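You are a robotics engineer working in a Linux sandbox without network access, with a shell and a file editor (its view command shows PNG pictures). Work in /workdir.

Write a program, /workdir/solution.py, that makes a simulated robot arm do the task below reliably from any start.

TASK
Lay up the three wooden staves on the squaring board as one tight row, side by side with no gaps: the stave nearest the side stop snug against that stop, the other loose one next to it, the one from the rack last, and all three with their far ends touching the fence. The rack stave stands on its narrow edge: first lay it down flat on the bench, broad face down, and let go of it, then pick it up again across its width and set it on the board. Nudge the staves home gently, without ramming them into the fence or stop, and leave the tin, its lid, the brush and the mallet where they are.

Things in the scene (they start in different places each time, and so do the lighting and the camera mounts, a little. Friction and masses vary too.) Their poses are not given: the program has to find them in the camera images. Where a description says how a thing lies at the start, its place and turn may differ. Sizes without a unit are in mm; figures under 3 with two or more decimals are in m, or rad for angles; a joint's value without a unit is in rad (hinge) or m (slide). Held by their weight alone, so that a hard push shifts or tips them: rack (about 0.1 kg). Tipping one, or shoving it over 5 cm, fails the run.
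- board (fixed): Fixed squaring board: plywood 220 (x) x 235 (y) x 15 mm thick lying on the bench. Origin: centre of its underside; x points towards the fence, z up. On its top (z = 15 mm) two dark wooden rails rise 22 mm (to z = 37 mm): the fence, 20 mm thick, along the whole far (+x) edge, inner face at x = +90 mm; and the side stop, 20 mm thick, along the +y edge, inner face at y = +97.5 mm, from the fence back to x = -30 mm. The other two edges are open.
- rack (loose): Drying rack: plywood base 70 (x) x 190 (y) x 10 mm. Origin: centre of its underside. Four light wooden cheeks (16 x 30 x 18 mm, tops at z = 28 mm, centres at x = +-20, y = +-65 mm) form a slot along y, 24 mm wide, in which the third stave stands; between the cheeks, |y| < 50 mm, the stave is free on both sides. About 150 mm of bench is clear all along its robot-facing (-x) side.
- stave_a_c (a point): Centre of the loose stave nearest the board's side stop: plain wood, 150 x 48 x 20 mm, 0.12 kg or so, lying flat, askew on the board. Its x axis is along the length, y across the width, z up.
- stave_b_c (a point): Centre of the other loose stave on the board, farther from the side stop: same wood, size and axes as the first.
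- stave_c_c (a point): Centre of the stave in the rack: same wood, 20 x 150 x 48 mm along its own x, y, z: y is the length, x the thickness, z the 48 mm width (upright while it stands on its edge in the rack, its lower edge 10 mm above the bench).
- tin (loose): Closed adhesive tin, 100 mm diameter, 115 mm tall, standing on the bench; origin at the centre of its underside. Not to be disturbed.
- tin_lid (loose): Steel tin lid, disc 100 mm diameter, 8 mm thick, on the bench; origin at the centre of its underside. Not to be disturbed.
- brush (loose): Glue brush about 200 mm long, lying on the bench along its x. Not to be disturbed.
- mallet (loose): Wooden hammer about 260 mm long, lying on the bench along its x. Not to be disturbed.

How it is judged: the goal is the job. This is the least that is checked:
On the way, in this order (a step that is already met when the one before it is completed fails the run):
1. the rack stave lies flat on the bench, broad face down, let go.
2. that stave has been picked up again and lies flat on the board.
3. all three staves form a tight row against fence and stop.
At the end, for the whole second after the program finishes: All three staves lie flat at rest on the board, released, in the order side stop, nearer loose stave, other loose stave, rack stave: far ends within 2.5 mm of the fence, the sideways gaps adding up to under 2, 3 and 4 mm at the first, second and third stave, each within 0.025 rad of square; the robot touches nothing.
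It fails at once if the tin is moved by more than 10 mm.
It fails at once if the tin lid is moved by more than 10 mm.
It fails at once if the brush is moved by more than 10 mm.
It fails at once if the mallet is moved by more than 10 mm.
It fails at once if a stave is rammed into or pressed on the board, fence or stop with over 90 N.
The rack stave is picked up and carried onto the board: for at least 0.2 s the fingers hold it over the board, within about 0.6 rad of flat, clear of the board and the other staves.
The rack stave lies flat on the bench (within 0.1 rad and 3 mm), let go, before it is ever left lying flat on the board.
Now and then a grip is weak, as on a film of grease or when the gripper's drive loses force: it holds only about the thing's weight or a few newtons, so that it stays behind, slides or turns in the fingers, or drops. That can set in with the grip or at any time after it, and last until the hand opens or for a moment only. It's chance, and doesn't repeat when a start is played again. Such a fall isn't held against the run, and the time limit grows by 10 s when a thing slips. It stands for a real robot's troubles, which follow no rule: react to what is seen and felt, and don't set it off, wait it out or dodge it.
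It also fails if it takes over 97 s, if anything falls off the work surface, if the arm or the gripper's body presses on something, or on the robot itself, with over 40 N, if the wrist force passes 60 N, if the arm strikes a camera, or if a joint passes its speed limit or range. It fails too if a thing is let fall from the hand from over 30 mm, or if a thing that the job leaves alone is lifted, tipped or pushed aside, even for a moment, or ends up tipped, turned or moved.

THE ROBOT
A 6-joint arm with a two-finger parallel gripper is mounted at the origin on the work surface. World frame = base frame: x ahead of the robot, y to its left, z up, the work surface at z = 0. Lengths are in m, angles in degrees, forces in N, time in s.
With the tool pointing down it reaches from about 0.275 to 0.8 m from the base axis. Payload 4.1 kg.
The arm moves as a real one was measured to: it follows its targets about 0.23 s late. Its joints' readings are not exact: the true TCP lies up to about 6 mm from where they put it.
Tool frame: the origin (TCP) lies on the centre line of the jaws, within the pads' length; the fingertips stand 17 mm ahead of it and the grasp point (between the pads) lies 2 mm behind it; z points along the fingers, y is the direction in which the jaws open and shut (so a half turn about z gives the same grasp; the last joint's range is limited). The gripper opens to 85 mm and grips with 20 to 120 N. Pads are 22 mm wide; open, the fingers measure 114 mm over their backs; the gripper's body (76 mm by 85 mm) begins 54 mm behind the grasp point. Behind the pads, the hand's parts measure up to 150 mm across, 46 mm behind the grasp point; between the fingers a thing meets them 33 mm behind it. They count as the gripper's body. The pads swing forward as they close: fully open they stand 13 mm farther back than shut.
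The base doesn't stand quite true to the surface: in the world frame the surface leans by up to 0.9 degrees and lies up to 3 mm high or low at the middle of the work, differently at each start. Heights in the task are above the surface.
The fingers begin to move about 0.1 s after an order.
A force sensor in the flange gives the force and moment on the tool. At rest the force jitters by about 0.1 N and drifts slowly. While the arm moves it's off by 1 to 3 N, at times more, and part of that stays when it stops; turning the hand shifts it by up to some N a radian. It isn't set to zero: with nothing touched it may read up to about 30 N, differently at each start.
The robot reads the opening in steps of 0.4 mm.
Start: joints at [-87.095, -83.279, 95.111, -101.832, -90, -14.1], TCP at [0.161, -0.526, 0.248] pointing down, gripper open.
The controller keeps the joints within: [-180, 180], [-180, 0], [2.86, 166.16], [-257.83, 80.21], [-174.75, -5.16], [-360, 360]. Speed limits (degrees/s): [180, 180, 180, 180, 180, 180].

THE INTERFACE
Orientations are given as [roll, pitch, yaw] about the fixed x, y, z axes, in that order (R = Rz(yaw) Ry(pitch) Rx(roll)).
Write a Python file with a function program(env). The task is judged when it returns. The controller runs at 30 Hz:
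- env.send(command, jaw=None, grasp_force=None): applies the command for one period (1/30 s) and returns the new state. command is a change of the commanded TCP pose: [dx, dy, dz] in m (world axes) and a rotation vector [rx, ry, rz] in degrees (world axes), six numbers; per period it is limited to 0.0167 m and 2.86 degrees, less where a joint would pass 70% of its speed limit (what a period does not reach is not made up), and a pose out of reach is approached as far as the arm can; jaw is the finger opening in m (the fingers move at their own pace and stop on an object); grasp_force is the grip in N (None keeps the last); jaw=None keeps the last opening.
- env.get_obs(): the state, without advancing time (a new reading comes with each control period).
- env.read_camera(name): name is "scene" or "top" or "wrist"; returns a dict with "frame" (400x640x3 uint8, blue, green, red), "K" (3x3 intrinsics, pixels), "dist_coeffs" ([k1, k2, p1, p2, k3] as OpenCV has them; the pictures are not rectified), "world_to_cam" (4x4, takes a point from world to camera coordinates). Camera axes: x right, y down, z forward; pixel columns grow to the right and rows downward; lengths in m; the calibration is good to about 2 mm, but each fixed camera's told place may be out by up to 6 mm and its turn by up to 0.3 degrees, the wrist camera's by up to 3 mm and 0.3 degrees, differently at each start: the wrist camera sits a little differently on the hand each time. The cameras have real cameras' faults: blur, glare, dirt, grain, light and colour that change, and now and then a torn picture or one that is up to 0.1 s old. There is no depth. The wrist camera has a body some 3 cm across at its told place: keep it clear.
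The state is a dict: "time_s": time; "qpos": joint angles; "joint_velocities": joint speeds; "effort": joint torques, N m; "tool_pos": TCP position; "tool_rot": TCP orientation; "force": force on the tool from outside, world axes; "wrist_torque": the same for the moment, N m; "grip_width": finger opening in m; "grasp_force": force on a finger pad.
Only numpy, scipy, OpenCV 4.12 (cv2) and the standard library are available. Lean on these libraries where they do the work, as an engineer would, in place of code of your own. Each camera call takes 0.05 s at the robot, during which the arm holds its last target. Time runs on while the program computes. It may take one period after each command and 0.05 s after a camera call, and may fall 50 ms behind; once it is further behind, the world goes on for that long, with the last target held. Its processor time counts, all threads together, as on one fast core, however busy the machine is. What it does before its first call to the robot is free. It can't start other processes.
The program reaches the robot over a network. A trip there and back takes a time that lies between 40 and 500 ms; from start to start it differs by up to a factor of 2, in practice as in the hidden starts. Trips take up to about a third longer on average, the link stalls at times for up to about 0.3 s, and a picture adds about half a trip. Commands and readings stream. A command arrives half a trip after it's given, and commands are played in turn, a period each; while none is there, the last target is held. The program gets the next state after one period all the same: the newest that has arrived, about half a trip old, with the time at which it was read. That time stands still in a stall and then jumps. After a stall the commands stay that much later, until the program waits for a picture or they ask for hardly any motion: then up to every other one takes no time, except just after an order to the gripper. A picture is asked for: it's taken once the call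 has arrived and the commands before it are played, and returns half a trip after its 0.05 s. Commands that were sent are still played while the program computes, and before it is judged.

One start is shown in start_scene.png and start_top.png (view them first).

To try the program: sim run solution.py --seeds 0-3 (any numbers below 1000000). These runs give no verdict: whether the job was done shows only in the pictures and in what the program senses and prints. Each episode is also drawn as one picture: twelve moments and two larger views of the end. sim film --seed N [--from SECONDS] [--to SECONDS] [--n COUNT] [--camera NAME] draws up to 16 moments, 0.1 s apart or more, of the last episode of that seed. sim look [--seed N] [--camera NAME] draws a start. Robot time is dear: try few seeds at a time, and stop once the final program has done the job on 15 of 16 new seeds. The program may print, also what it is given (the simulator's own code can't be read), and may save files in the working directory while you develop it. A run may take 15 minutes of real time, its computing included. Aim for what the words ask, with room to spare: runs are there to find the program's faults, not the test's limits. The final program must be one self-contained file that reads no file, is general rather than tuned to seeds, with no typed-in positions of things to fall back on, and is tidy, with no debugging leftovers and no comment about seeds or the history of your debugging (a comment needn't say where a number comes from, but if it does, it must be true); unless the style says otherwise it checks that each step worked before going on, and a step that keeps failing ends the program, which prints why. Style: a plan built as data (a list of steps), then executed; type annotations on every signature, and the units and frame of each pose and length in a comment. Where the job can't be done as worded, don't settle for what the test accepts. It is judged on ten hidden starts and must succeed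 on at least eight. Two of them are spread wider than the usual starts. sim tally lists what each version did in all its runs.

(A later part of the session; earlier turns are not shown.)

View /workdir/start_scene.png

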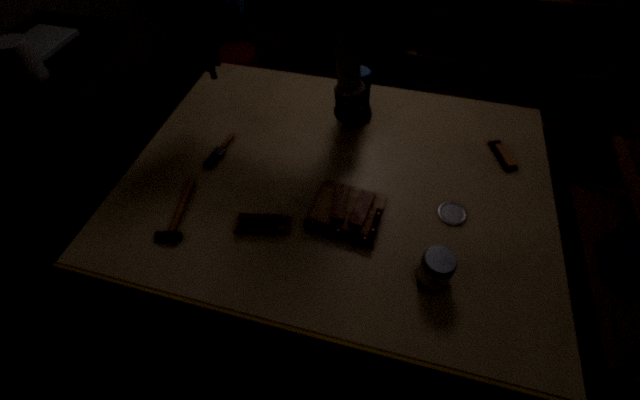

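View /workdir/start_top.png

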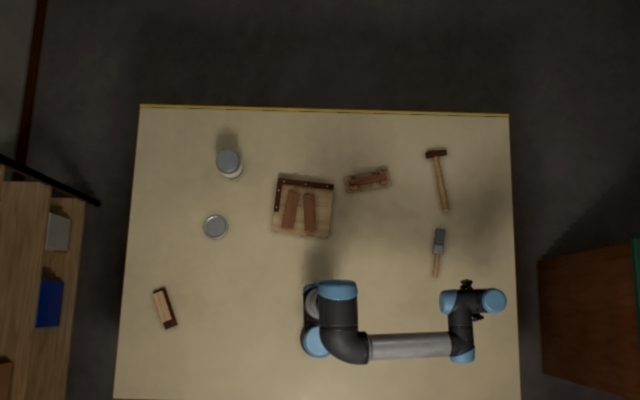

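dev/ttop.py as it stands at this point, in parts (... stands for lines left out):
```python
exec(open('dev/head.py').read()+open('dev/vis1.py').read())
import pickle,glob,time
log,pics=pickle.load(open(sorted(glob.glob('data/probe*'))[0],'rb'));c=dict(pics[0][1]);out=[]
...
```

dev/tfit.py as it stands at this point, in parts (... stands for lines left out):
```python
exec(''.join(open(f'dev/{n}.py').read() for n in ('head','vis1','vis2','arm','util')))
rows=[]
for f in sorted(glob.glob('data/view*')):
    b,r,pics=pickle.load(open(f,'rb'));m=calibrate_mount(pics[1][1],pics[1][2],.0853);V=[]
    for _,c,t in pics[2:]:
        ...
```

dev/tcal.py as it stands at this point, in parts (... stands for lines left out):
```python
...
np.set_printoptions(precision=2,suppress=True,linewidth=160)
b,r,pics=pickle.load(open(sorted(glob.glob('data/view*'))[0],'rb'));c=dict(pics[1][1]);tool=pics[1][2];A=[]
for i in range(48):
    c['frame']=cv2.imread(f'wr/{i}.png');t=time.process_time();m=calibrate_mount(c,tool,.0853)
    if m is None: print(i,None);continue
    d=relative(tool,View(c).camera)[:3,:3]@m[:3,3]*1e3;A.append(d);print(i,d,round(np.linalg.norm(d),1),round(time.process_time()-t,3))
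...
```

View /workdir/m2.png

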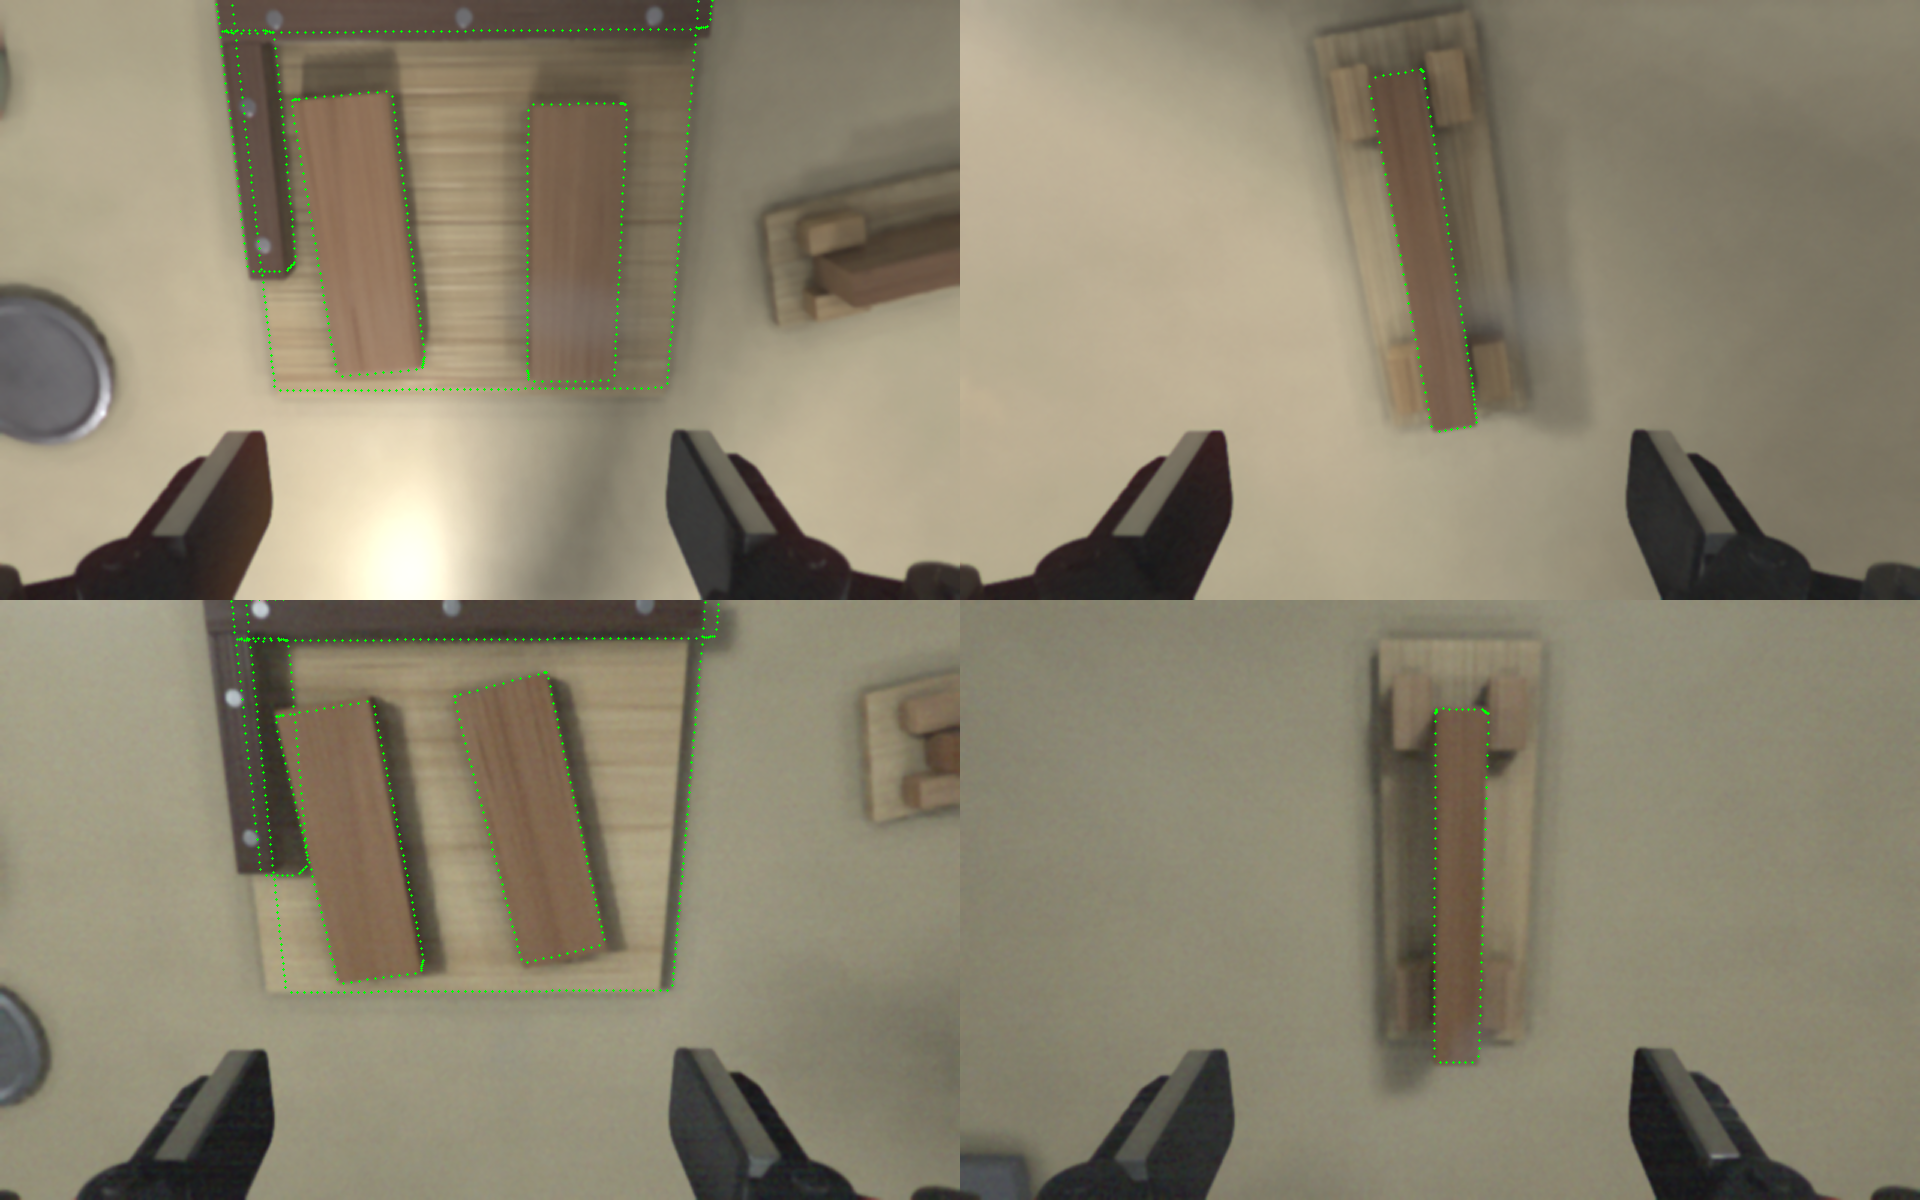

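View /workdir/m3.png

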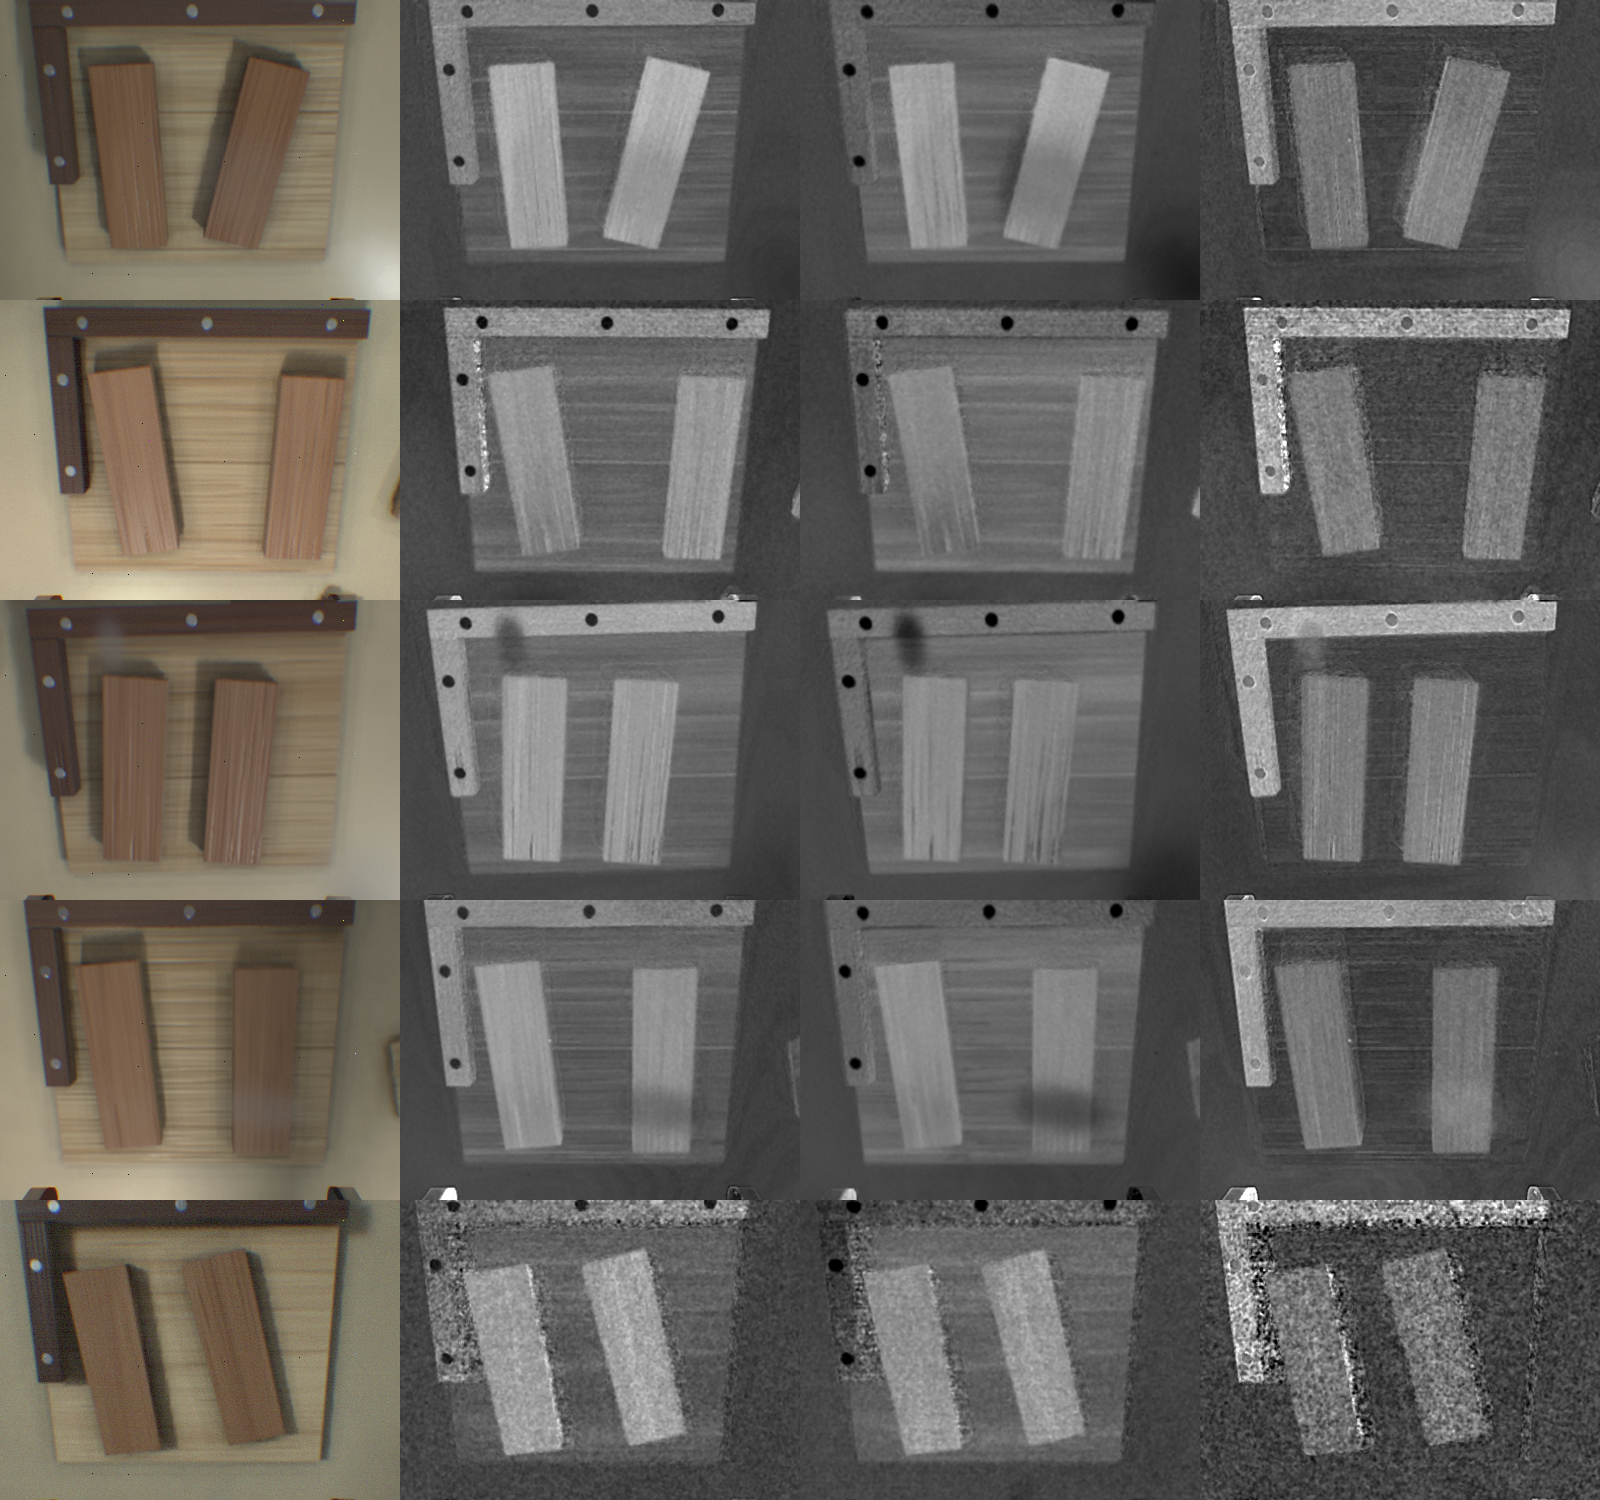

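```bash
cd /workdir; python3 - <<'E'
s=open('dev/head.py').read()
s=s.replace('''Stave frame, for all three staves: x along the length, y across the width, z through the thickness.''','''A stave's frame has its origin at the centre, x along the length and z up, however it lies.''')
s=s.replace("# stave, along its x, y, z","# of a stave")
s=s.replace('''STAVE = box((-LENGTH / 2, LENGTH / 2), (-WIDTH / 2, WIDTH / 2), (-THICK / 2, THICK / 2))
''','''FLAT = box((-LENGTH / 2, LENGTH / 2), (-WIDTH / 2, WIDTH / 2), (-THICK / 2, THICK / 2))
ON_EDGE = box((-LENGTH / 2, LENGTH / 2), (-THICK / 2, THICK / 2), (-WIDTH / 2, WIDTH / 2))
''')
a=s.index("IN_RACK =")
s=s[:a]+'''def tilt_of(frame: Pose) -> float:
    """Angle (rad) between the frame's z axis and the parent's."""
    return float(np.arccos(np.clip(frame[2, 2], -1, 1)))

'''
open('dev/head.py','w').write(s)

s=open('dev/vis1.py').read()
s=s.replace('''        self.redness = self.colour[..., 2] - self.colour[..., 1]
        self.darkness = -self.colour[..., 1]
''','')
s=s.replace('''and red


class View''','''and red
# Cues: weights on the logarithms of blue, green and red. All but DARK are blind to shadows.
RED = np.array([0.0, -1.0, 1.0], np.float32)  # a stave against plywood or the bench
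PURPLE = np.array([0.7, -1.4, 0.7], np.float32)  # a rail against plywood or the bench
TAN = np.array([-1.0, 0.0, 1.0], np.float32)  # plywood against the bench
DARK = np.array([0.0, -1.0, 0.0], np.float32)


class View''')
s=s.replace("top.darkness + 2 * top.redness, pose((0.52, 0, 0.035)), (0.27, 0.5), cell,","top.colour @ (DARK + 2 * RED), WORKSPACE @ pose(0.035 * UP), WORK_REACH, cell,")
s=s.replace("top.redness, pose((0.52, 0, 0.04)), (0.27, 0.5), cell,","top.colour @ RED, WORKSPACE @ pose(0.04 * UP), WORK_REACH, cell,")
s=s.replace("def in_reach","WORKSPACE, WORK_REACH = pose((0.53, 0, 0)), (0.27, 0.5)  # bench ahead of the arm: centre, half sizes (m)\n\n\ndef in_reach")
open('dev/vis1.py','w').write(s)

s=open('dev/arm.py').read()
a=s.index("        rest = self.force\n        for row");b=s.index("    def check_grip")
s=s[:a]+'''        recent = [self.sensed]
        for row in route[1:-1]:
            self.send(pose(row[:3], *row[3:]) @ DOWN)
            recent = [*recent[-RAMP:], self.sensed]
            if np.linalg.norm(recent[-1] - recent[0]) > BUMP_FORCE:
                self.recoil(self.tool[:3, :3] @ (recent[-1] - recent[0]), 0.003)
                raise StepFailed("the hand met an unexpected resistance")
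            self.check_grip()
        while not np.allclose(self.target, path[-1], atol=1e-7):
            self.send(path[-1])

    def recoil(self, direction: Vec, distance: float) -> None:
        """Take the target at once to a distance (m) from where the TCP is, along a world direction."""
        goal = shifted(self.tool, distance * direction / np.linalg.norm(direction))
        for _ in range(6):
            self.send(goal)

    def touch(self, expected: Pose, direction: Vec, margin: float, lead: float, speed: float) -> float:
        """Go along a unit direction (world) until something resists, about at the expected pose.

        It moves at `speed` (m/s) until `margin` (m) short, then creeps with the target never more
        than `lead` (m) ahead of the reported TCP, which bounds the force however late the link is.
        Returns how far (m) past the expected pose the contact came.
        """
        def past(tool: Pose) -> float:
            return float((tool[:3, 3] - expected[:3, 3]) @ direction)

        free = self.force
        self.move(shifted(expected, -margin * direction), speed=speed)
        self.hold(0.2)
        rest = self.force if (free - self.force) @ direction < TOUCH_FORCE else free
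        for _ in range(round(CREEP_TIME / PERIOD)):
            reached = past(self.tool)
            if (rest - self.force) @ direction > TOUCH_FORCE:
                self.send(shifted(expected, (reached - 0.0003) * direction))
                return reached
            if reached > OVERTRAVEL:
                break
            self.send(shifted(expected, max(past(self.target), reached + lead) * direction))
            self.check_grip()
        raise StepFailed("no contact where it was expected")

    def set_jaw(self, opening: float, speed: float = 0.15) -> None:
        """Bring the fingers to an opening (m) at a speed (m/s), or as far as they go, and wait."""
        start = float(self.state["grip_width"])
        for self.jaw in np.linspace(start, opening, 2 + int(abs(opening - start) / speed / PERIOD))[1:]:
            self.send(self.target)
        for _ in range(30):
            if abs(self.state["grip_width"] - opening) < 0.002:
                break
            self.send(self.target)

    def grip(self, size: float) -> None:
        """Close the fingers on a thing of a known size (m), and check that they hold it firmly."""
        self.set_jaw(size + 0.004)
        self.jaw, firm = 0.0, 0
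        for _ in range(40):
            self.send(self.target)
            firm = firm + 1 if self.state["grasp_force"] > 0.5 * GRIP_FORCE else 0
            if firm >= 4:
                break
        if abs(self.state["grip_width"] - size) > 0.004:
            raise StepFailed(f"the fingers closed to {1e3 * self.state['grip_width']:.0f} mm, not on the stave")
        if firm < 4:
            raise StepFailed("the grip is weak")
        self.held = size

'''+s[b:]
s=s.replace('''        return np.array(self.state["force"], float)
''','''        """The force reading (N) in world axes."""
        return np.array(self.state["force"], float)

    @property
    def sensed(self) -> Vec:
        """The force reading (N) in tool axes, where the sensor's offset stays nearly the same."""
        return self.force @ self.tool[:3, :3]
''')
s=s.replace("40.0, 5.0, 15.0  # N","25.0, 5.0, 15.0  # N\nCREEP_TIME, OVERTRAVEL = 12.0, 0.007  # s and m: how long, and how far past its place, a contact is sought")
s=s.replace("jaw=self.jaw,","jaw=float(self.jaw),")
open('dev/arm.py','w').write(s)
E
cat > dev/vis2.py <<'E'

# ---------------------------------------------------------------------------------------------
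# Vision: fitting box models to the edges in wrist pictures
# ---------------------------------------------------------------------------------------------
# Slack of a fit: how far the pose may be from the guess, m along and rad about the world's axes.
RESTING = (0.02, 0.02, 0.006, 0.008, 0.008, 0.2)  # stands on the bench
SLIDING = (0.01, 0.01, 0.0005, 0.002, 0.002, 0.1)  # lies on a surface that has been measured
TUMBLED = (0.02, 0.02, 0.02, 0.3, 0.3, 0.3)  # has fallen
SEEN = 0.5  # share of an outline that must lie on edges for a fit to count


@dataclass
class Model:
    """What to fit: boxes with the cue that is higher inside each, and what may hide or adjoin them."""
    parts: Sequence[tuple[Box, Vec]]
    hidden_by: Sequence[Solid] = ()
    alike: Sequence[Solid] = ()  # of much the same colour: no edge shows against these
    outline: Optional[Vec] = None  # as from `silhouette`, for a model that is not made of boxes


def silhouette(parts: Sequence[tuple[Box, Vec]], eye: Vec) -> Vec:
    """Samples of the edges that bound the boxes as seen from the eye (m, model frame).

    The result is 4 x N x 3: points (m), directions along the edge, directions outwards, and cues.
    """
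    rows, axes = [], np.eye(3)
    for ((centre, half), cue), k, si, sj in itertools.product(parts, range(3), (-1, 1), (-1, 1)):
        i, j = (k + 1) % 3, (k + 2) % 3
        if (si * (eye - centre)[i] > half[i]) != (sj * (eye - centre)[j] > half[j]):
            outward, reach = si * axes[i] + sj * axes[j], half[k] - 0.004
            spots = np.linspace(-reach, reach, max(round(reach / 0.002), 6))[:, None]
            rows.append(np.broadcast_arrays(centre + outward * half + spots * axes[k], axes[k], outward, cue))
    return np.concatenate(rows, axis=1)


def blocked(eye: Vec, points: Vec, solids: Sequence[Solid], beyond: float) -> Vec:
    """Which rays from the eye meet a solid before they get `beyond` (m) past their point (world)."""
    hit = np.zeros(len(points), bool)
    for frame, (centre, half) in solids:
        origin = (eye - frame[:3, 3]) @ frame[:3, :3] - centre
        rays = (points - eye) @ frame[:3, :3] + 1e-9
        low, high = (-half - origin) / rays, (half - origin) / rays
        enter, leave = np.minimum(low, high).max(1), np.maximum(low, high).min(1)
        hit |= (enter < leave) & (enter < 1 + beyond / np.linalg.norm(rays, axis=1))
    return hit


def find_edges(view: View, model: Model, frame: Pose, reach: int) -> tuple[Vec, Vec, Vec, Vec]:
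    """Look for the model's outline within `reach` pixels of where the pose (world) puts it.

    Returns the model points (m), their normals and edge places in the picture (pixels), and the
    strength of each edge (0 to 1).
    """
    eye, outline = view.camera[:3, 3], model.outline
    if outline is None:
        outline = silhouette(model.parts, apply(np.linalg.inv(frame), eye))
    points, along, outward, cues = outline
    pixels = view.project(apply(frame, points))
    tangent = view.project(apply(frame, points + 0.001 * along)) - pixels
    outside = apply(frame, points + 0.0015 * outward)
    span = np.linalg.norm(tangent, axis=1)
    tangent /= span[:, None] + 1e-9
    normal = tangent[:, ::-1] * [1, -1]
    normal *= np.sign(((view.project(outside) - pixels) * normal).sum(1))[:, None]
    height, width = view.colour.shape[:2]
    keep = (span > 0.6) & (pixels > 6).all(1) & (pixels < [width - 7, height - 7]).all(1)
    keep &= ~blocked(eye, outside, [*model.hidden_by, *view.fingers, *((frame, b) for b, _ in model.parts)], 0)
    keep &= ~blocked(eye, outside, model.alike, 1.0)
    if not keep.any():
        return np.zeros((0, 3)), np.zeros((0, 2)), np.zeros((0, 2)), np.zeros(0)
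    pixels, tangent, normal = pixels[keep], tangent[keep], normal[keep]

    # The cue's drop tells which edge it is; the change in plain colour tells exactly where it is.
    steps = np.arange(-reach - 4, reach + 4.1, 0.5)
    lane = pixels[:, None] + steps[:, None] * normal[:, None]
    profile = np.mean([sample(view.colour, lane + side * tangent[:, None]) for side in (-4, -2, 0, 2, 4)], 0)
    cue = np.einsum("nkc,nc->nk", profile, cues[keep])
    drop = np.maximum((cue[:, 2:-14] + cue[:, 5:-11] - cue[:, 11:-5] - cue[:, 14:-2]) / 2, 0)
    linear = np.exp(profile - profile.mean(1, keepdims=True))
    sharpness = np.linalg.norm(linear[:, 10:-6] - linear[:, 6:-10], axis=2)
    score = drop * (np.sqrt(sharpness) if reach > 3 else sharpness)
    rows, peak = np.arange(len(score)), score.argmax(1)
    inner = np.clip(peak, 1, score.shape[1] - 2)
    before, top, after = (score[rows, inner + k] for k in (-1, 0, 1))
    nudge = np.clip(0.5 * (after - before) / np.maximum(2 * top - before - after, 1e-9), -1, 1)
    offset = steps[8:-8][inner] + 0.5 * nudge
    strength = np.clip(drop[rows, peak] / 0.10, 0, 1) * (peak == inner)
    return points[keep], normal, pixels + offset[:, None] * normal, strength


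def fit(views: Sequence[View], model: Model, guess: Pose, slack: Sequence[float],
        reaches: Sequence[int] = (12, 7, 4, 3)) -> tuple[Pose, float]:
    """Pose (world) that lays the model's outline on the pictures' edges, and the share that agrees.

    The edges are sought within each of the `reaches` (pixels) in turn.
    """
    def moved(scaled: Vec) -> Pose:
        frame = twist(scaled * slack)
        frame[:3, :3] = frame[:3, :3] @ guess[:3, :3]
        return shifted(frame, guess[:3, 3])

    def misses(scaled: Vec) -> Vec:
        frame = moved(scaled)
        return np.concatenate([((view.project(apply(frame, points)) - places) * normals).sum(1)
                               for view, (points, normals, places, _) in zip(views, edges)])

    solution, support = np.zeros(6), 0.0
    for reach in reaches:
        edges = [find_edges(view, model, moved(solution), reach) for view in views]
        strength = np.concatenate([found[3] for found in edges])
        if strength.sum() < 4:
            return guess, 0.0
        for _ in range(3):
            weight = 0.4 * np.sqrt(strength / (1 + (misses(solution) / (0.3 * reach)) ** 2))
            solution = least_squares(lambda scaled: np.r_[weight * misses(scaled), scaled], solution,
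                                     method="lm", max_nfev=9).x
        support = float(np.mean((np.abs(misses(solution)) < 1.5) & (strength > 0.3)))
    return moved(solution), support


def calibrate_mount(shot: dict[str, Any], tool: Pose) -> Pose:
    """The wrist camera's pose in the tool frame: the told one, moved to agree with the open pads."""
    tip, cue, rows = tip_ahead(OPEN), 0.3 * DARK, []
    for side in (-1, 1):  # each pad's end, its far side and its rounded near corner (m, tool frame)
        y = side * (OPEN / 2 + 0.0005)
        rows += [((x, y, tip), (1, 0, 0), (0, -side, 1), cue) for x in np.linspace(-0.006, 0.006, 10)]
        rows += [((-PAD_HALF, y, tip - back), (0, 0, 1), (-1, -side, 0), cue)
                 for back in np.linspace(0.006, 0.020, 10)]
        rows += [((PAD_HALF - 0.0014, y + side * out, tip - 0.0026), (0, 1, 0), (1, 0, 1), cue)
                 for out in np.linspace(0.001, 0.005, 6)]
    pads = Model([], outline=np.array(rows, float).transpose(1, 0, 2))
    view = View(shot, WRIST_FRINGE)
    seen, support = fit([view], pads, tool, [0.004] * 3 + [1e-5] * 3, (18, 12, 7, 4, 2))
    if support < SEEN or np.linalg.norm(seen[:3, 3] - tool[:3, 3]) > 0.006:
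        raise StepFailed("the pads are not seen in the wrist picture")
    return relative(seen, view.camera)


def rails(board: Pose) -> list[Solid]:
    return [(board, FENCE), (board, STOP)]


def spot_on_board(view: View, rough: Pose) -> tuple[Pose, list[Pose]]:
    """Poses (world), to a few mm, of the board and its two loose staves, the stop's neighbour first."""
    def free(points: Vec) -> Vec:
        return np.abs(apply(np.linalg.inv(staves[0]), points)[..., 1]) > 0.04

    cell, lift = 0.002, 0.034
    board, _ = search(view, view.colour @ (PURPLE + 0.05 * DARK), shifted(rough, lift * UP), (0.04, 0.04),
                      cell, np.radians(np.arange(-9, 9.1, 1.5)), contrast([FENCE, STOP], 0.008, 0.15, cell))
    board, staves = shifted(board, -lift * UP), []
    for _ in range(2):
        found, _ = search(view, view.colour @ RED, board @ pose((-0.015, -0.015, BOARD_TOP + THICK)),
                          (0.05, 0.094), cell, np.radians(np.arange(-36, 37, 3)),
                          contrast([FLAT], 0.008, 0.095, cell), free if staves else None)
        staves.append(shifted(found, -THICK / 2 * UP))
    return board, sorted(staves, key=lambda stave: -relative(board, stave)[1, 3])


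def measure_board(view: View, guess: Pose, staves: Sequence[Pose]) -> tuple[Pose, list[Pose]]:
    """Exact poses (world) of the board and of the staves that lie flat on it, from guesses."""
    model = Model([(FENCE, PURPLE), (STOP, PURPLE), (DECK, TAN)], alike=[(stave, FLAT) for stave in staves])
    board, support = fit([view], model, guess, RESTING)
    if support < SEEN:
        raise StepFailed("the board is not seen")
    staves = [board @ relative(guess, stave) for stave in staves]
    for index, stave in enumerate(staves):
        others = [(other, FLAT) for other in staves if other is not stave]
        model = Model([(FLAT, RED)], alike=[*others, *rails(board)])
        staves[index], support = fit([view], model, stave, SLIDING, (16, 8, 4, 3))
        if support < SEEN:
            raise StepFailed(f"stave {index + 1} is not seen flat on the board")
    return board, staves


def measure_stave(view: View, expected: Solid, hidden_by: Sequence[Solid]) -> Solid:
    """A stave that rests about as expected (world), to within 4 cm and 20 degrees."""
    (frame, shape), cell = expected, 0.0015
    found, _ = search(view, view.colour @ RED, shifted(frame, shape[1][2] * UP), (0.04, 0.04), cell,
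                      np.radians(np.arange(-20, 21, 2)), contrast([shape], 0.008, 0.095, cell))
    found, support = fit([view], Model([(shape, RED)], hidden_by), shifted(found, -shape[1][2] * UP), RESTING)
    if support < SEEN or abs(found[2, 3] - frame[2, 3]) > 0.015:
        raise StepFailed("the stave is not seen where it should be")
    return found, shape


def upright(frame: Pose) -> Solid:
    """A stave in any attitude (a FLAT box's world pose), described with its z axis nearest to up."""
    quarter = max(range(4), key=lambda k: (frame @ pose(roll=k * np.pi / 2))[2, 2])
    return frame @ pose(roll=quarter * np.pi / 2), ON_EDGE if quarter % 2 else FLAT


def measure_fallen(views: Sequence[View], near: Pose, known: Sequence[Solid], rack: Sequence[Solid]) -> Solid:
    """A stave that may lie anyhow near a place on the bench (world), among known red things."""
    view, cell = views[0], 0.003
    image = view.colour @ RED
    background = float(np.median(image))
    for frame, solid in known:
        hull = cv2.convexHull(view.project(apply(frame, corners(solid))).astype(np.int32))
        cv2.fillConvexPoly(image, hull, background)
    found, _ = search(view, image, shifted(near, 0.025 * UP), (0.15, 0.15), cell, np.radians(np.arange(-90, 90, 5)),
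                      contrast([box((-0.075, 0.075), (-0.018, 0.018), (0, 0))], 0.02, 0.11, cell))
    model, sight = Model([(FLAT, RED)], rack, known), found[:3, 3] - view.camera[:3, 3]
    guesses = [shifted(found, rise * sight / sight[2]) @ pose(roll=roll)
               for rise, roll in ((-0.015, 0), (0.008, 0), (0, 0.7), (0, -0.7), (0.004, np.pi / 2))]
    frame, support = max((fit(views, model, guess, TUMBLED, (20, 12, 7, 4, 3)) for guess in guesses),
                         key=lambda result: result[1])
    if support < SEEN:
        raise StepFailed("the stave is not to be seen")
    return upright(frame)

E
cat > dev/task.py <<'E'

# ---------------------------------------------------------------------------------------------
# The job
# ---------------------------------------------------------------------------------------------
LOOK_HEIGHT = 0.25  # m, TCP above the bench for pictures and long moves: well over the tin
PUSH_CLEAR = 0.009  # m, fingertips above the deck while they push
CARRY_CLEAR = 0.045  # m, underside of a carried stave above the bench: over rails and rack
LAY_EDGE = -0.150  # m, rack frame x of the line on which the stave's edge is set down
LEAN = np.radians(50)  # how far the hand leans the stave over; it tips by itself from 23 degrees
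LANE_GAP = 0.022  # m, room for a finger between the row and the stave that is set beside it
HOME_X = FENCE_X - LENGTH / 2  # m, board frame: centre of a stave that touches the fence
END_GAP, SIDE_GAP = 0.0015, 0.0018  # m, the largest gaps seen in a row that count as none
SIDE_LEAD, DOWN_LEAD = 0.0008, 0.0006  # m, see Arm.touch: the arm is stiffer downwards


def home_y(index: int) -> float:
    """Board frame y (m) of the centre of the stave at this place in the row, 0 being at the stop."""
    return STOP_Y - (index + 0.5) * WIDTH


class Job:
    """What is known of the scene (poses in the world frame), and the actions that plan steps name."""

    def __init__(self, env: Any) -> None:
        self.arm = Arm(env)
        self.mount = np.eye(4)  # wrist camera, tool frame
        self.board = self.rack = np.eye(4)
        self.row: list[Pose] = []  # the staves flat on the board, from the stop outwards
        self.stave: Solid = (np.eye(4), ON_EDGE)  # the rack stave where it was last seen or left
        self.grasp = np.eye(4)  # tool, in the frame of the stave that it holds
        self.bench_z = 0.0  # m, height of the bench in front of the rack
        self.astray = False  # the rack stave may have fallen, or been left anyhow
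        self.laid = False  # it has been seen lying flat on the bench, let go

    # --- looking -----------------------------------------------------------------------------
    def wrist_view(self, tool: Optional[Pose] = None) -> View:
        """A wrist picture, placed in the world or, given the tool's pose in it, in another frame."""
        view = View(self.arm.picture("wrist"), WRIST_FRINGE)
        tool = self.arm.tool if tool is None else tool
        gap = float(self.arm.state["grip_width"]) / 2
        view.camera = tool @ self.mount
        view.fingers = [(tool, box((-0.013, 0.013), (side * (gap - 0.001), side * (gap + 0.03)),
                                   (-0.06, tip_ahead(2 * gap) + 0.002))) for side in (-1, 1)]
        return view

    def look(self, place: Pose, height: float = LOOK_HEIGHT) -> View:
        """A wrist picture from a height (m) over a place (world), the tool's x along the place's x."""
        goal = pose((*place[:2, 3], height), yaw=yaw_of(place)) @ DOWN
        path = [goal]
        if self.arm.target[2, 3] < 0.15:  # rise out of the work before crossing or opening
            rise = 0.05 if np.linalg.norm(goal[:2, 3] - self.arm.target[:2, 3]) < 0.16 else 0.13
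            self.arm.move(shifted(self.arm.target, 0.03 * UP), speed=NEAR)
            path.insert(0, shifted(self.arm.target, (rise - 0.03) * UP))
        self.arm.jaw = OPEN
        self.arm.move(*path)
        self.arm.settle()
        return self.wrist_view()

    def look_at_board(self) -> View:
        return self.look(self.board @ pose((0.035, 0, 0)))

    def check_board(self) -> None:
        self.board, self.row = measure_board(self.look_at_board(), self.board, self.row)

    def on_board(self) -> list[Pose]:
        """The row's staves in the board frame."""
        return [relative(self.board, stave) for stave in self.row]

    def gaps(self) -> tuple[float, float]:
        """The row's largest gap at the fence, and the sum of its sideways gaps (m)."""
        staves = self.on_board()
        outer = apply(staves[-1], corners(FLAT))[:, 1].min()
        return max(HOME_X - stave[0, 3] for stave in staves), STOP_Y - len(staves) * WIDTH - outer

    def rack_solids(self) -> list[Solid]:
        return [(self.rack, solid) for solid in (RACK_BASE, *CHEEKS)]

    def survey(self) -> None:
        top = View(self.arm.picture("top"))
        self.mount = calibrate_mount(self.arm.picture("wrist"), self.arm.tool)
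        self.board = spot_board(top)
        self.rack = spot_rack(top, self.board)

    def find_board(self) -> None:
        view = self.look_at_board()
        self.board, self.row = measure_board(view, *spot_on_board(view, self.board))

    def find_in_rack(self) -> None:
        """Measure the stave from above, with the camera on the board's side, where nothing is tall."""
        turn = pose(yaw=np.copysign(np.pi / 2, relative(self.rack, self.board)[1, 3]))
        in_rack = pose((0, 0, RACK_FLOOR + WIDTH / 2)) @ turn
        view = self.look(self.rack @ turn @ pose((0.015, 0, 0)), 0.21)
        self.stave = measure_stave(view, (self.rack @ in_rack, ON_EDGE), [])
        self.rack = self.stave[0] @ np.linalg.inv(in_rack)
        self.bench_z = self.rack[2, 3]

    def find_fallen(self) -> None:
        """Measure the stave from two sides, around where the hand lost it or left it."""
        near = pose((*self.stave[0][:2, 3], self.bench_z), yaw=yaw_of(self.stave[0]))
        views = [self.look(near @ pose((0.02, side, 0))) for side in (-0.05, 0.05)]
        known = [*rails(self.board), *((stave, FLAT) for stave in self.row)]
        frame, shape = measure_fallen(views, near, known, self.rack_solids()[1:])
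        if abs(yaw_of(frame)) > np.radians(140):
            frame = frame @ pose(yaw=np.pi)
        self.stave, self.astray = (frame, shape), False
        self.laid |= shape is FLAT and tilt_of(frame) < 0.06 and frame[2, 3] - self.bench_z < 0.017

    # --- pushing -----------------------------------------------------------------------------
    def push(self, face: Pose, run_up: float, opening: float) -> None:
        """Push staves home with the edges of both fingers.

        `face` (board frame, on the deck) is where the fingers' midpoint meets the staves once they
        are home, with x the way of the push. The fingers come down `run_up` (m) before that.
        """
        arm = self.arm
        home = self.board @ face @ pose((-PAD_HALF, 0, PUSH_CLEAR + tip_ahead(opening))) @ DOWN
        direction = home[:3, 0]
        start = shifted(home, -(run_up + 0.006) * direction)
        arm.jaw = opening
        arm.move(shifted(start, 0.03 * UP))
        arm.settle(0.002)
        arm.move(start, speed=0.1)
        arm.settle(0.001)
        past = arm.touch(home, direction, 0.003, SIDE_LEAD, PUSH)
        arm.move(shifted(home, (past - 0.004) * direction), speed=PUSH)

    def push_to_stop(self) -> None:
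        """Square the whole row against the side stop, pushing on the outermost stave."""
        staves = self.on_board()
        face_y = STOP_Y - len(staves) * WIDTH
        run_up = face_y - apply(staves[-1], corners(FLAT))[:, 1].min()
        middle = np.clip(staves[-1][0, 3], -0.010, HOME_X)
        self.push(pose((middle, face_y, BOARD_TOP), yaw=np.pi / 2), max(run_up, 0), OPEN)
        self.row = [self.board @ pose((stave[0, 3], home_y(index), BOARD_TOP + THICK / 2))
                    for index, stave in enumerate(staves)]
        self.check_board()
        if self.gaps()[1] > 0.004:
            raise StepFailed(f"the row stands {1e3 * self.gaps()[1]:.1f} mm off the side stop")

    def push_to_fence(self) -> None:
        """Bring every stave up to the fence, two neighbours at a time, a finger behind each."""
        for first in reversed(range(len(self.row) - 1)):
            pair = self.on_board()[first:first + 2]
            if max(HOME_X - stave[0, 3] for stave in pair) < END_GAP:
                continue
            rears = [apply(stave, (-LENGTH / 2, 0, 0))[1] for stave in pair]
            rearmost = min(apply(stave, corners(FLAT))[:, 0].min() for stave in pair)
            opening = min(rears[0] - rears[1] - PAD_THICK, OPEN)
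            self.push(pose((FENCE_X - LENGTH, np.mean(rears), BOARD_TOP)), FENCE_X - LENGTH - rearmost, opening)
            for index, stave in enumerate(pair, first):
                self.row[index] = self.board @ shifted(stave, np.array([HOME_X - stave[0, 3], 0, 0]))
            self.check_board()
        if self.gaps()[0] > END_GAP:
            raise StepFailed(f"a stave stands {1e3 * self.gaps()[0]:.1f} mm off the fence")

    def check_row(self) -> None:
        end, side = self.gaps()
        if end > END_GAP or side > SIDE_GAP:
            raise StepFailed(f"gaps remain: {1e3 * end:.1f} mm at the fence, {1e3 * side:.1f} mm sideways")
        print(f"The row is tight: gaps seen {1e3 * end:.1f} mm at the fence, {1e3 * side:.1f} mm sideways.")

    # --- handling the rack stave -------------------------------------------------------------
    def choose_grasp(self) -> Optional[tuple[Pose, float]]:
        """Tool pose (stave frame) and opening (m) that straddle the stave clear of everything else."""
        frame, (_, half) = self.stave
        size, deepest = 2 * half[1], min(0.020, 2 * half[2] - 0.005)
        solids = [*rails(self.board), (self.board, DECK), *((stave, FLAT) for stave in self.row),
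                  *self.rack_solids(), (pose(self.bench_z * UP), box((-1, 1), (-1, 1), (-1, -0.003)))]
        for less, along, room in itertools.product((0, 0.004, 0.008), (0, 0.015, -0.015, 0.03, -0.03), (0.02, 0.008)):
            grasp = pose((along, 0, half[2] - deepest + less + tip_ahead(size))) @ DOWN
            fingers = apply(frame @ grasp, list(itertools.product(
                (-PAD_HALF, 0, PAD_HALF), np.outer((-1, 1), (size / 2, (size + room) / 2 + FINGER_THICK)).ravel(),
                (tip_ahead(size) + 0.001, 0))))
            if not any((np.abs(apply(np.linalg.inv(at), fingers) - centre) < extent).all(1).any()
                       for at, (centre, extent) in solids):
                return grasp, size + room
        return None

    def pick(self) -> None:
        """Grip the stave across its level sides, and lift it until it clears the rack and the rails."""
        arm, (frame, shape) = self.arm, self.stave
        choice = self.choose_grasp()
        if choice is None:
            raise StepFailed("there is no room for the fingers beside the stave")
        self.grasp, arm.jaw = choice
        tool = frame @ self.grasp
        arm.move(tool @ pose((0, 0, -0.035)))
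        arm.settle(0.002)
        arm.move(tool, speed=0.1)
        arm.settle(0.0007)
        self.astray = True
        arm.grip(2 * shape[1][1])
        underside = apply(frame, corners(shape))[:, 2].min()
        arm.move(shifted(tool, max(self.bench_z + CARRY_CLEAR - underside, 0.025) * UP), speed=0.1)

    def check_hold(self) -> float:
        """See how the stave sits in the hand; return how far (m) to creep when setting it down."""
        held = np.linalg.inv(self.grasp)  # stave, tool frame
        seen, support = fit([self.wrist_view(np.eye(4))], Model([(self.stave[1], RED)]), held,
                            (0.01, 0.002, 0.006, 0.01, 0.15, 0.015), (36, 20, 10, 5, 3))
        self.arm.check_grip()
        if support < SEEN:
            return 0.014
        if np.abs(apply(seen, corners(self.stave[1])) - apply(held, corners(self.stave[1]))).max() > 0.005:
            self.grasp = np.linalg.inv(seen)
            return 0.007
        return 0.004

    def set_down(self, place: Pose, *via: Pose) -> float:
        """Carry the stave through poses to a place (world) and lower it until it touches.

        Returns how much lower (m) than the place it came to rest.
        """
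        self.arm.move(*(stave @ self.grasp for stave in (*via, shifted(place, 0.025 * UP))), speed=0.25)
        margin = self.check_hold()
        return self.arm.touch(place @ self.grasp, -UP, margin, DOWN_LEAD, PUSH)

    def lay_flat(self) -> None:
        """Lay the held stave on its broad face on the clear bench in front of the rack."""
        arm, shape = self.arm, self.stave[1]
        lifted = arm.target @ np.linalg.inv(self.grasp)
        side = np.copysign(1, relative(self.rack, lifted)[1, 0])
        heading = yaw_of(self.rack) + side * np.pi / 2
        edge = pose((*apply(self.rack, (LAY_EDGE, 0, 0))[:2], self.bench_z), yaw=heading)
        flat = edge @ pose((0, -side * WIDTH / 2, THICK / 2))
        clear = pose((*(flat[:2, 3] + lifted[:2, 3]) / 2, lifted[2, 3]), yaw=heading)
        if shape is FLAT:
            lower = self.set_down(flat, clear)
            self.release()
        else:
            # Its edge goes on the bench with the hand leaning towards the rack. The jaws then open
            # slowly and draw away, so that it sinks along the lower finger on to its broad face.
            lower = self.set_down(edge @ pose(roll=side * LEAN) @ pose((0, side * THICK / 2, WIDTH / 2)), clear)
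            arm.held = None
            arm.set_jaw(0.038, speed=0.04)
            arm.move(shifted(arm.target, 0.042 * self.rack[:3, 0]), speed=0.04)
        self.bench_z -= lower
        self.stave = (shifted(flat, -lower * UP), FLAT)

    def release(self) -> None:
        self.arm.held = None
        self.arm.set_jaw(WIDTH + 0.008, speed=0.05)

    def check_laid(self) -> None:
        self.stave = measure_stave(self.look(self.stave[0] @ pose((0.015, 0, 0)), 0.18), self.stave, [])
        frame = self.stave[0]
        if abs(frame[2, 3] - THICK / 2 - self.bench_z) > 0.007:
            raise StepFailed("the stave does not lie flat on the bench")
        self.astray, self.laid = False, True

    def set_on_board(self) -> None:
        """Set the held stave beside the row, coming in over the board's open edges."""
        lifted = self.arm.target @ np.linalg.inv(self.grasp)
        lane_y = home_y(2) - LANE_GAP
        place = self.board @ pose((HOME_X - 0.007, lane_y, BOARD_TOP + THICK / 2))
        height = self.board[2, 3] + CARRY_CLEAR + THICK / 2
        via = [pose((*place[:2, 3], height), yaw=yaw_of(place))]
        if relative(self.board, lifted)[1, 3] > 0.1:  # go round behind the row, not over it
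            for y, yaw in ((lane_y, yaw_of(place)), (0.1, (yaw_of(place) + yaw_of(lifted)) / 2)):
                spot = apply(self.board, (-0.14, y, 0))[:2]
                via.insert(0, pose((*spot * max(1.0, 0.30 / np.linalg.norm(spot)), height), yaw=yaw))
        self.set_down(place, *via)
        self.release()
        self.stave = (place, FLAT)

    def check_on_board(self) -> None:
        self.board, self.row = measure_board(self.look_at_board(), self.board, [*self.row, self.stave[0]])
        self.astray = False

    def lies_in_lane(self) -> bool:
        """Whether the rack stave lies flat on the board, too close beside the row to be gripped."""
        local = relative(self.board, self.stave[0])
        return (self.laid and self.stave[1] is FLAT and tilt_of(local) < 0.06 and abs(local[0, 0]) > 0.9
                and abs(local[2, 3] - BOARD_TOP - THICK / 2) < 0.006 and abs(local[0, 3]) < 0.06
                and -0.1 < local[1, 3] < 0 and self.choose_grasp() is None)

    def recover(self) -> None:
        """After a failed step: set down whatever is still held, let go, and note where that was."""
        arm = self.arm
        if self.astray:
            self.stave = (arm.tool @ np.linalg.inv(self.grasp), self.stave[1])
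        arm.hold(0.3)
        if arm.held is not None:
            underside = apply(self.stave[0], corners(self.stave[1]))[:, 2].min()
            drop = max(underside - self.bench_z, 0.0)
            with contextlib.suppress(StepFailed):
                arm.touch(shifted(arm.target, -drop * UP), -UP, drop, DOWN_LEAD, PUSH)
            arm.held = None
        if arm.jaw == 0.0:
            arm.set_jaw(min(max(float(arm.state["grip_width"]), THICK) + 0.010, OPEN))


# ---------------------------------------------------------------------------------------------
# The plan
# ---------------------------------------------------------------------------------------------
ATTEMPTS = 4  # failures of one step that end the program


@dataclass(frozen=True)
class Step:
    """An action that checks its own result, when to skip it, and where to resume if it fails."""
    name: str
    action: Callable[[Job], None]
    resume_at: Optional[str] = None  # by default the step itself
    skip: Callable[[Job], bool] = field(default=lambda job: False)


def ready_to_carry(job: Job) -> bool:
    return job.laid and job.stave[1] is FLAT


FIND_BOARD, FIND_FALLEN = "measure the board and its staves", "look for the stave again"
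CLOSE_UP = "measure the row again"
PLAN = [
    Step("survey the bench", Job.survey),
    Step(FIND_BOARD, Job.find_board),
    Step("push the loose staves to the side stop", Job.push_to_stop),
    Step("push the loose staves to the fence", Job.push_to_fence),
    Step("measure the stave in the rack", Job.find_in_rack),
    Step(FIND_FALLEN, Job.find_fallen, skip=lambda job: not job.astray),
    Step("lift the stave out", Job.pick, FIND_FALLEN, ready_to_carry),
    Step("lay it flat on the bench and let go", Job.lay_flat, FIND_FALLEN, ready_to_carry),
    Step("see that it lies flat", Job.check_laid, FIND_FALLEN, lambda job: not job.astray),
    Step("pick it up across its width", Job.pick, FIND_FALLEN, Job.lies_in_lane),
    Step("set it on the board", Job.set_on_board, FIND_FALLEN, lambda job: job.arm.held is None),
    Step("see that it lies on the board", Job.check_on_board, FIND_FALLEN),
    Step(CLOSE_UP, Job.check_board, skip=lambda job: job.arm.target[2, 3] > 0.2),
    Step("nudge the staves to the fence", Job.push_to_fence, CLOSE_UP),
    Step("nudge the row to the side stop", Job.push_to_stop, CLOSE_UP),
    Step("see that the row is tight", Job.check_row, CLOSE_UP),
]


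def program(env: Any) -> None:
    job, names, failures, index = Job(env), [step.name for step in PLAN], Counter[str](), 0
    while index < len(PLAN):
        step = PLAN[index]
        try:
            if not step.skip(job):
                step.action(job)
            index += 1
        except StepFailed as reason:
            failures[step.name] += 1
            print(f"{job.arm.state['time_s']:.1f} s: could not {step.name}: {reason}.")
            job.recover()
            if failures[step.name] == ATTEMPTS:
                print(f"Giving up after {ATTEMPTS} attempts.")
                return
            index = names.index(step.resume_at or step.name)
E
sed -i 's/^import itertools$/import contextlib\nimport itertools\nfrom collections import Counter/; s/dataclass, field, replace/dataclass, field/' dev/head.py
cat > dev/debug.py <<'E'

import pickle as _pk, time as _t, os as _os
_L={'log':[],'fits':[],'marks':[]};_J=[]
def _ps(P): return np.r_[P[:3,3]*1e3,Rotation.from_matrix(P[:3,:3]).as_euler('xyz',degrees=True)].round(1).tolist()
_send=Arm.send
def _s(self,t):
    _send(self,t);o=self.state;_L['log'].append(np.r_[o['time_s'],self.target[:3,3],o['tool_pos'],o['force'],o['grip_width'],o['grasp_force'],o['qpos']])
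Arm.send=_s
_touch=Arm.touch
def _tc(self,e,d,m,l,s):
    t=self.state['time_s'];f=self.force;n=len(_L['log']);r=_touch(self,e,d,m,l,s);_L['marks'].append((n,len(_L['log']),d,f));print(f"    touch {r*1e3:.1f} (margin {m*1e3:.0f}) {self.state['time_s']-t:.1f}s");return r
Arm.touch=_tc
_pic=Arm.picture
_L['pics']=[]
def _p(self,c):
    s=_pic(self,c);_L['pics'].append((c,s,self.tool,dict(self.state)));return s
Arm.picture=_p
_fit=fit;_sup=[]
def fit(views,model,guess,slack,*a):
    r=_fit(views,model,guess,slack,*a);_sup.append(round(r[1],2));_L['fits'].append((len(_L['pics'])-1,[v.camera for v in views],model.parts,guess,r[0],r[1]))
    if len(a) and a[0][0]==36: print('    inhand',_ps(relative(guess,r[0])))
    return r
def _wrap(step):
    def f(job):
        _J[:]=[job];_sup.clear()
        try: step.action(job)
        finally:
            x=''
            if 'board' in step.name and 'measure' in step.name: x=f'{_ps(job.board)} {[_ps(s)[:2]+_ps(s)[5:] for s in job.on_board()]}'
            elif 'push' in step.name or 'nudge' in step.name or 'lies on' in step.name: x=f'{np.round(np.array(job.gaps())*1e3,1)} z{job.board[2,3]*1e3:.1f} {[_ps(s)[:2]+_ps(s)[5:] for s in job.on_board()]}'
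            elif 'rack' in step.name or 'lies flat' in step.name or 'again' in step.name: x=f'{_ps(job.stave[0])} {"flat" if job.stave[1] is FLAT else "edge"} bench {job.bench_z*1e3:.1f}'
            print(f"{job.arm.state['time_s']:.1f} {step.name[:26]} {_sup} {x}")
    return Step(step.name,f,step.resume_at,step.skip)
PLAN=[_wrap(s) for s in PLAN]
_program=program
def program(env):
    try: _program(env)
    finally:
        b=_J[0].board;n=f'/workdir/data/run_{b[0,3]:.2f}_{b[1,3]:.2f}.pkl';_pk.dump(_L,open(n,'wb'));print(n)
E
cat > dev/build.sh <<'E'
cd /workdir; cat dev/head.py dev/arm.py dev/vis1.py dev/vis2.py dev/task.py > solution.py; cat solution.py dev/debug.py > dev/dbg.py
E
sh dev/build.sh
cat > dev/util.py <<'E'
exec(open('/workdir/solution.py').read())
import pickle,glob,time,sys
np.set_printoptions(precision=2,suppress=True,linewidth=160)
def ps(P): return np.r_[P[:3,3]*1e3,Rotation.from_matrix(P[:3,:3]).as_euler('xyz',degrees=True)].round(1).tolist()
def draw(v,items,k=1.5):
    im=np.exp(v.colour);im=cv2.convertScaleAbs(im,alpha=130/np.median(im));im=cv2.resize(im,None,fx=k,fy=k,interpolation=cv2.INTER_CUBIC)
    for P,Bs in items:
        if not Bs: continue
        l=silhouette(Bs,apply(np.linalg.inv(P),v.camera[:3,3]))
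        for p in (v.project(apply(P,l[0]))+.5)*k-.5: cv2.circle(im,tuple(int(x) for x in p.round()),1 if k>1 else 0,(0,255,0),-1)
    return im
E
cat > dev/tfit.py <<'E'
exec(open('dev/util.py').read())
b,r,pics=pickle.load(open(sorted(glob.glob('data/view*'))[0],'rb'));c=dict(pics[1][1]);tool=pics[1][2];A=[]
for i in range(48):
    c['frame']=cv2.imread(f'wr/{i}.png');A.append((calibrate_mount(c,tool)-relative(tool,View(c).camera))[:3,3]*1e3)
print(np.mean(A,0),np.std(A,0),np.linalg.norm(A,axis=1).max())
for f in sorted(glob.glob('data/view*')):
    b,r,pics=pickle.load(open(f,'rb'));m=calibrate_mount(pics[1][1],pics[1][2]);V=[]
    for _,c,t in pics[2:]:
        v=View(c,WRIST_FRINGE);v.camera=t@m;V.append(v)
        v.fingers=[(t,box((-.013,.013),(s*.041,s*.08),(-.06,.006))) for s in(-1,1)]
    t=time.process_time();g=spot_on_board(V[0],b);B,S=measure_board(V[0],*g);print(f,round(time.process_time()-t,2),ps(B),ps(relative(B,g[0])))
    for vs in ([V[0]],[V[1]],V[:2]):
        print('  ',[(lambda x:(ps(relative(B,x[0])),round(x[1],2)))(fit(vs,M,P,RESTING)) for M,P in((Model([(FENCE, PURPLE), (STOP, PURPLE), (DECK, TAN)],alike=[(s,FLAT) for s in S]),B),(Model([(FLAT,RED)],alike=rails(B)),S[1]))])
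E
python3 dev/tfit.py
```

```text
[0.67 0.54 0.23] [1.35 1.12 1.29] 3.5907530244174697
data/view_0.43_0.10.pkl 0.23 [448.3, 96.2, -1.1, -0.2, -0.3, -11.6] [-0.8, 0.1, 1.1, 0.2, 0.3, -0.4]
   [([-0.1, 0.0, -0.1, -0.1, -0.2, 0.0], 0.94), ([-11.8, -48.9, 21.5, -0.1, 0.1, -13.7], 0.96)]
   [([0.8, 0.7, 0.0, -0.2, -0.1, -0.2], 0.99), ([-10.1, -47.5, 24.4, -0.1, -0.0, -14.0], 1.0)]
   [([0.5, 0.2, 0.2, -0.0, -0.1, -0.1], 0.97), ([-11.7, -48.8, 19.6, -0.0, 0.0, -14.0], 0.8)]
data/view_0.52_-0.30.pkl 0.23 [524.6, -309.9, 2.4, -0.1, -0.1, 11.6] [0.5, -2.3, -2.4, 0.1, 0.1, 0.4]
   [([0.0, 0.0, 0.0, -0.0, -0.0, -0.0], 0.97), ([-13.5, -78.4, 23.6, 0.0, -0.0, -2.4], 0.99)]
   [([-0.8, -0.5, -0.4, 0.0, 0.1, 0.1], 0.9), ([-13.5, -79.8, 24.0, 0.0, -0.1, -2.5], 1.0)]
   [([-0.4, -0.0, -0.4, -0.2, 0.3, 0.0], 0.94), ([-12.9, -78.1, 26.6, -0.0, -0.1, -2.5], 0.96)]
data/view_0.53_0.19.pkl 0.23 [529.7, 191.1, 3.0, 0.1, -0.1, 7.6] [-0.8, 1.4, -3.0, -0.1, 0.1, -0.1]
   [([0.0, -0.0, 0.0, 0.1, -0.1, -0.0], 0.93), ([-20.3, -34.4, 22.6, -0.1, 0.0, -5.0], 0.91)]
   [([0.0, 0.2, -0.2, -0.0, -0.1, -0.1], 0.99), ([-18.6, -33.9, 24.6, -0.0, 0.0, -4.8], 0.72)]
   [([-0.0, 0.0, -0.1, 0.1, -0.2, -0.1], 0.95), ([-19.4, -34.3, 23.2, -0.1, 0.0, -4.9], 0.75)]
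data/view_0.58_0.15.pkl 0.23 [592.8, 155.3, 1.5, -0.2, -0.4, 3.3] [-0.0, 1.1, -1.5, 0.2, 0.4, -0.3]
   [([-0.1, 0.0, -0.1, -0.2, -0.3, -0.0], 0.9), ([-16.5, -57.5, 22.1, 0.0, -0.0, 0.5], 0.96)]
   [([-2.4, -0.1, 0.8, -0.1, -0.0, 0.1], 1.0), ([-17.0, -58.2, 23.7, -0.0, -0.0, 0.8], 0.98)]
   [([-2.3, -0.1, 0.4, -0.1, -0.1, 0.1], 0.78), ([-16.7, -57.4, 25.1, -0.0, -0.0, 0.7], 0.92)]
data/view_0.62_0.10.pkl 0.23 [641.7, 103.3, 3.4, -0.2, -0.2, -5.5] [-3.7, 2.0, -3.4, 0.2, 0.2, -0.5]
   [([-0.1, 0.0, 0.0, -0.2, -0.1, 0.0], 0.98), ([-8.6, -39.6, 26.4, -0.0, -0.0, 14.2], 0.92)]
   [([-1.4, -1.0, -0.4, -0.3, -0.1, 0.0], 0.99), ([-9.4, -40.9, 24.6, -0.0, 0.0, 14.2], 0.98)]
   [([-1.3, -0.1, -0.3, -0.5, -0.2, 0.0], 0.96), ([-9.3, -40.1, 26.4, -0.2, -0.0, 14.2], 0.95)]
```

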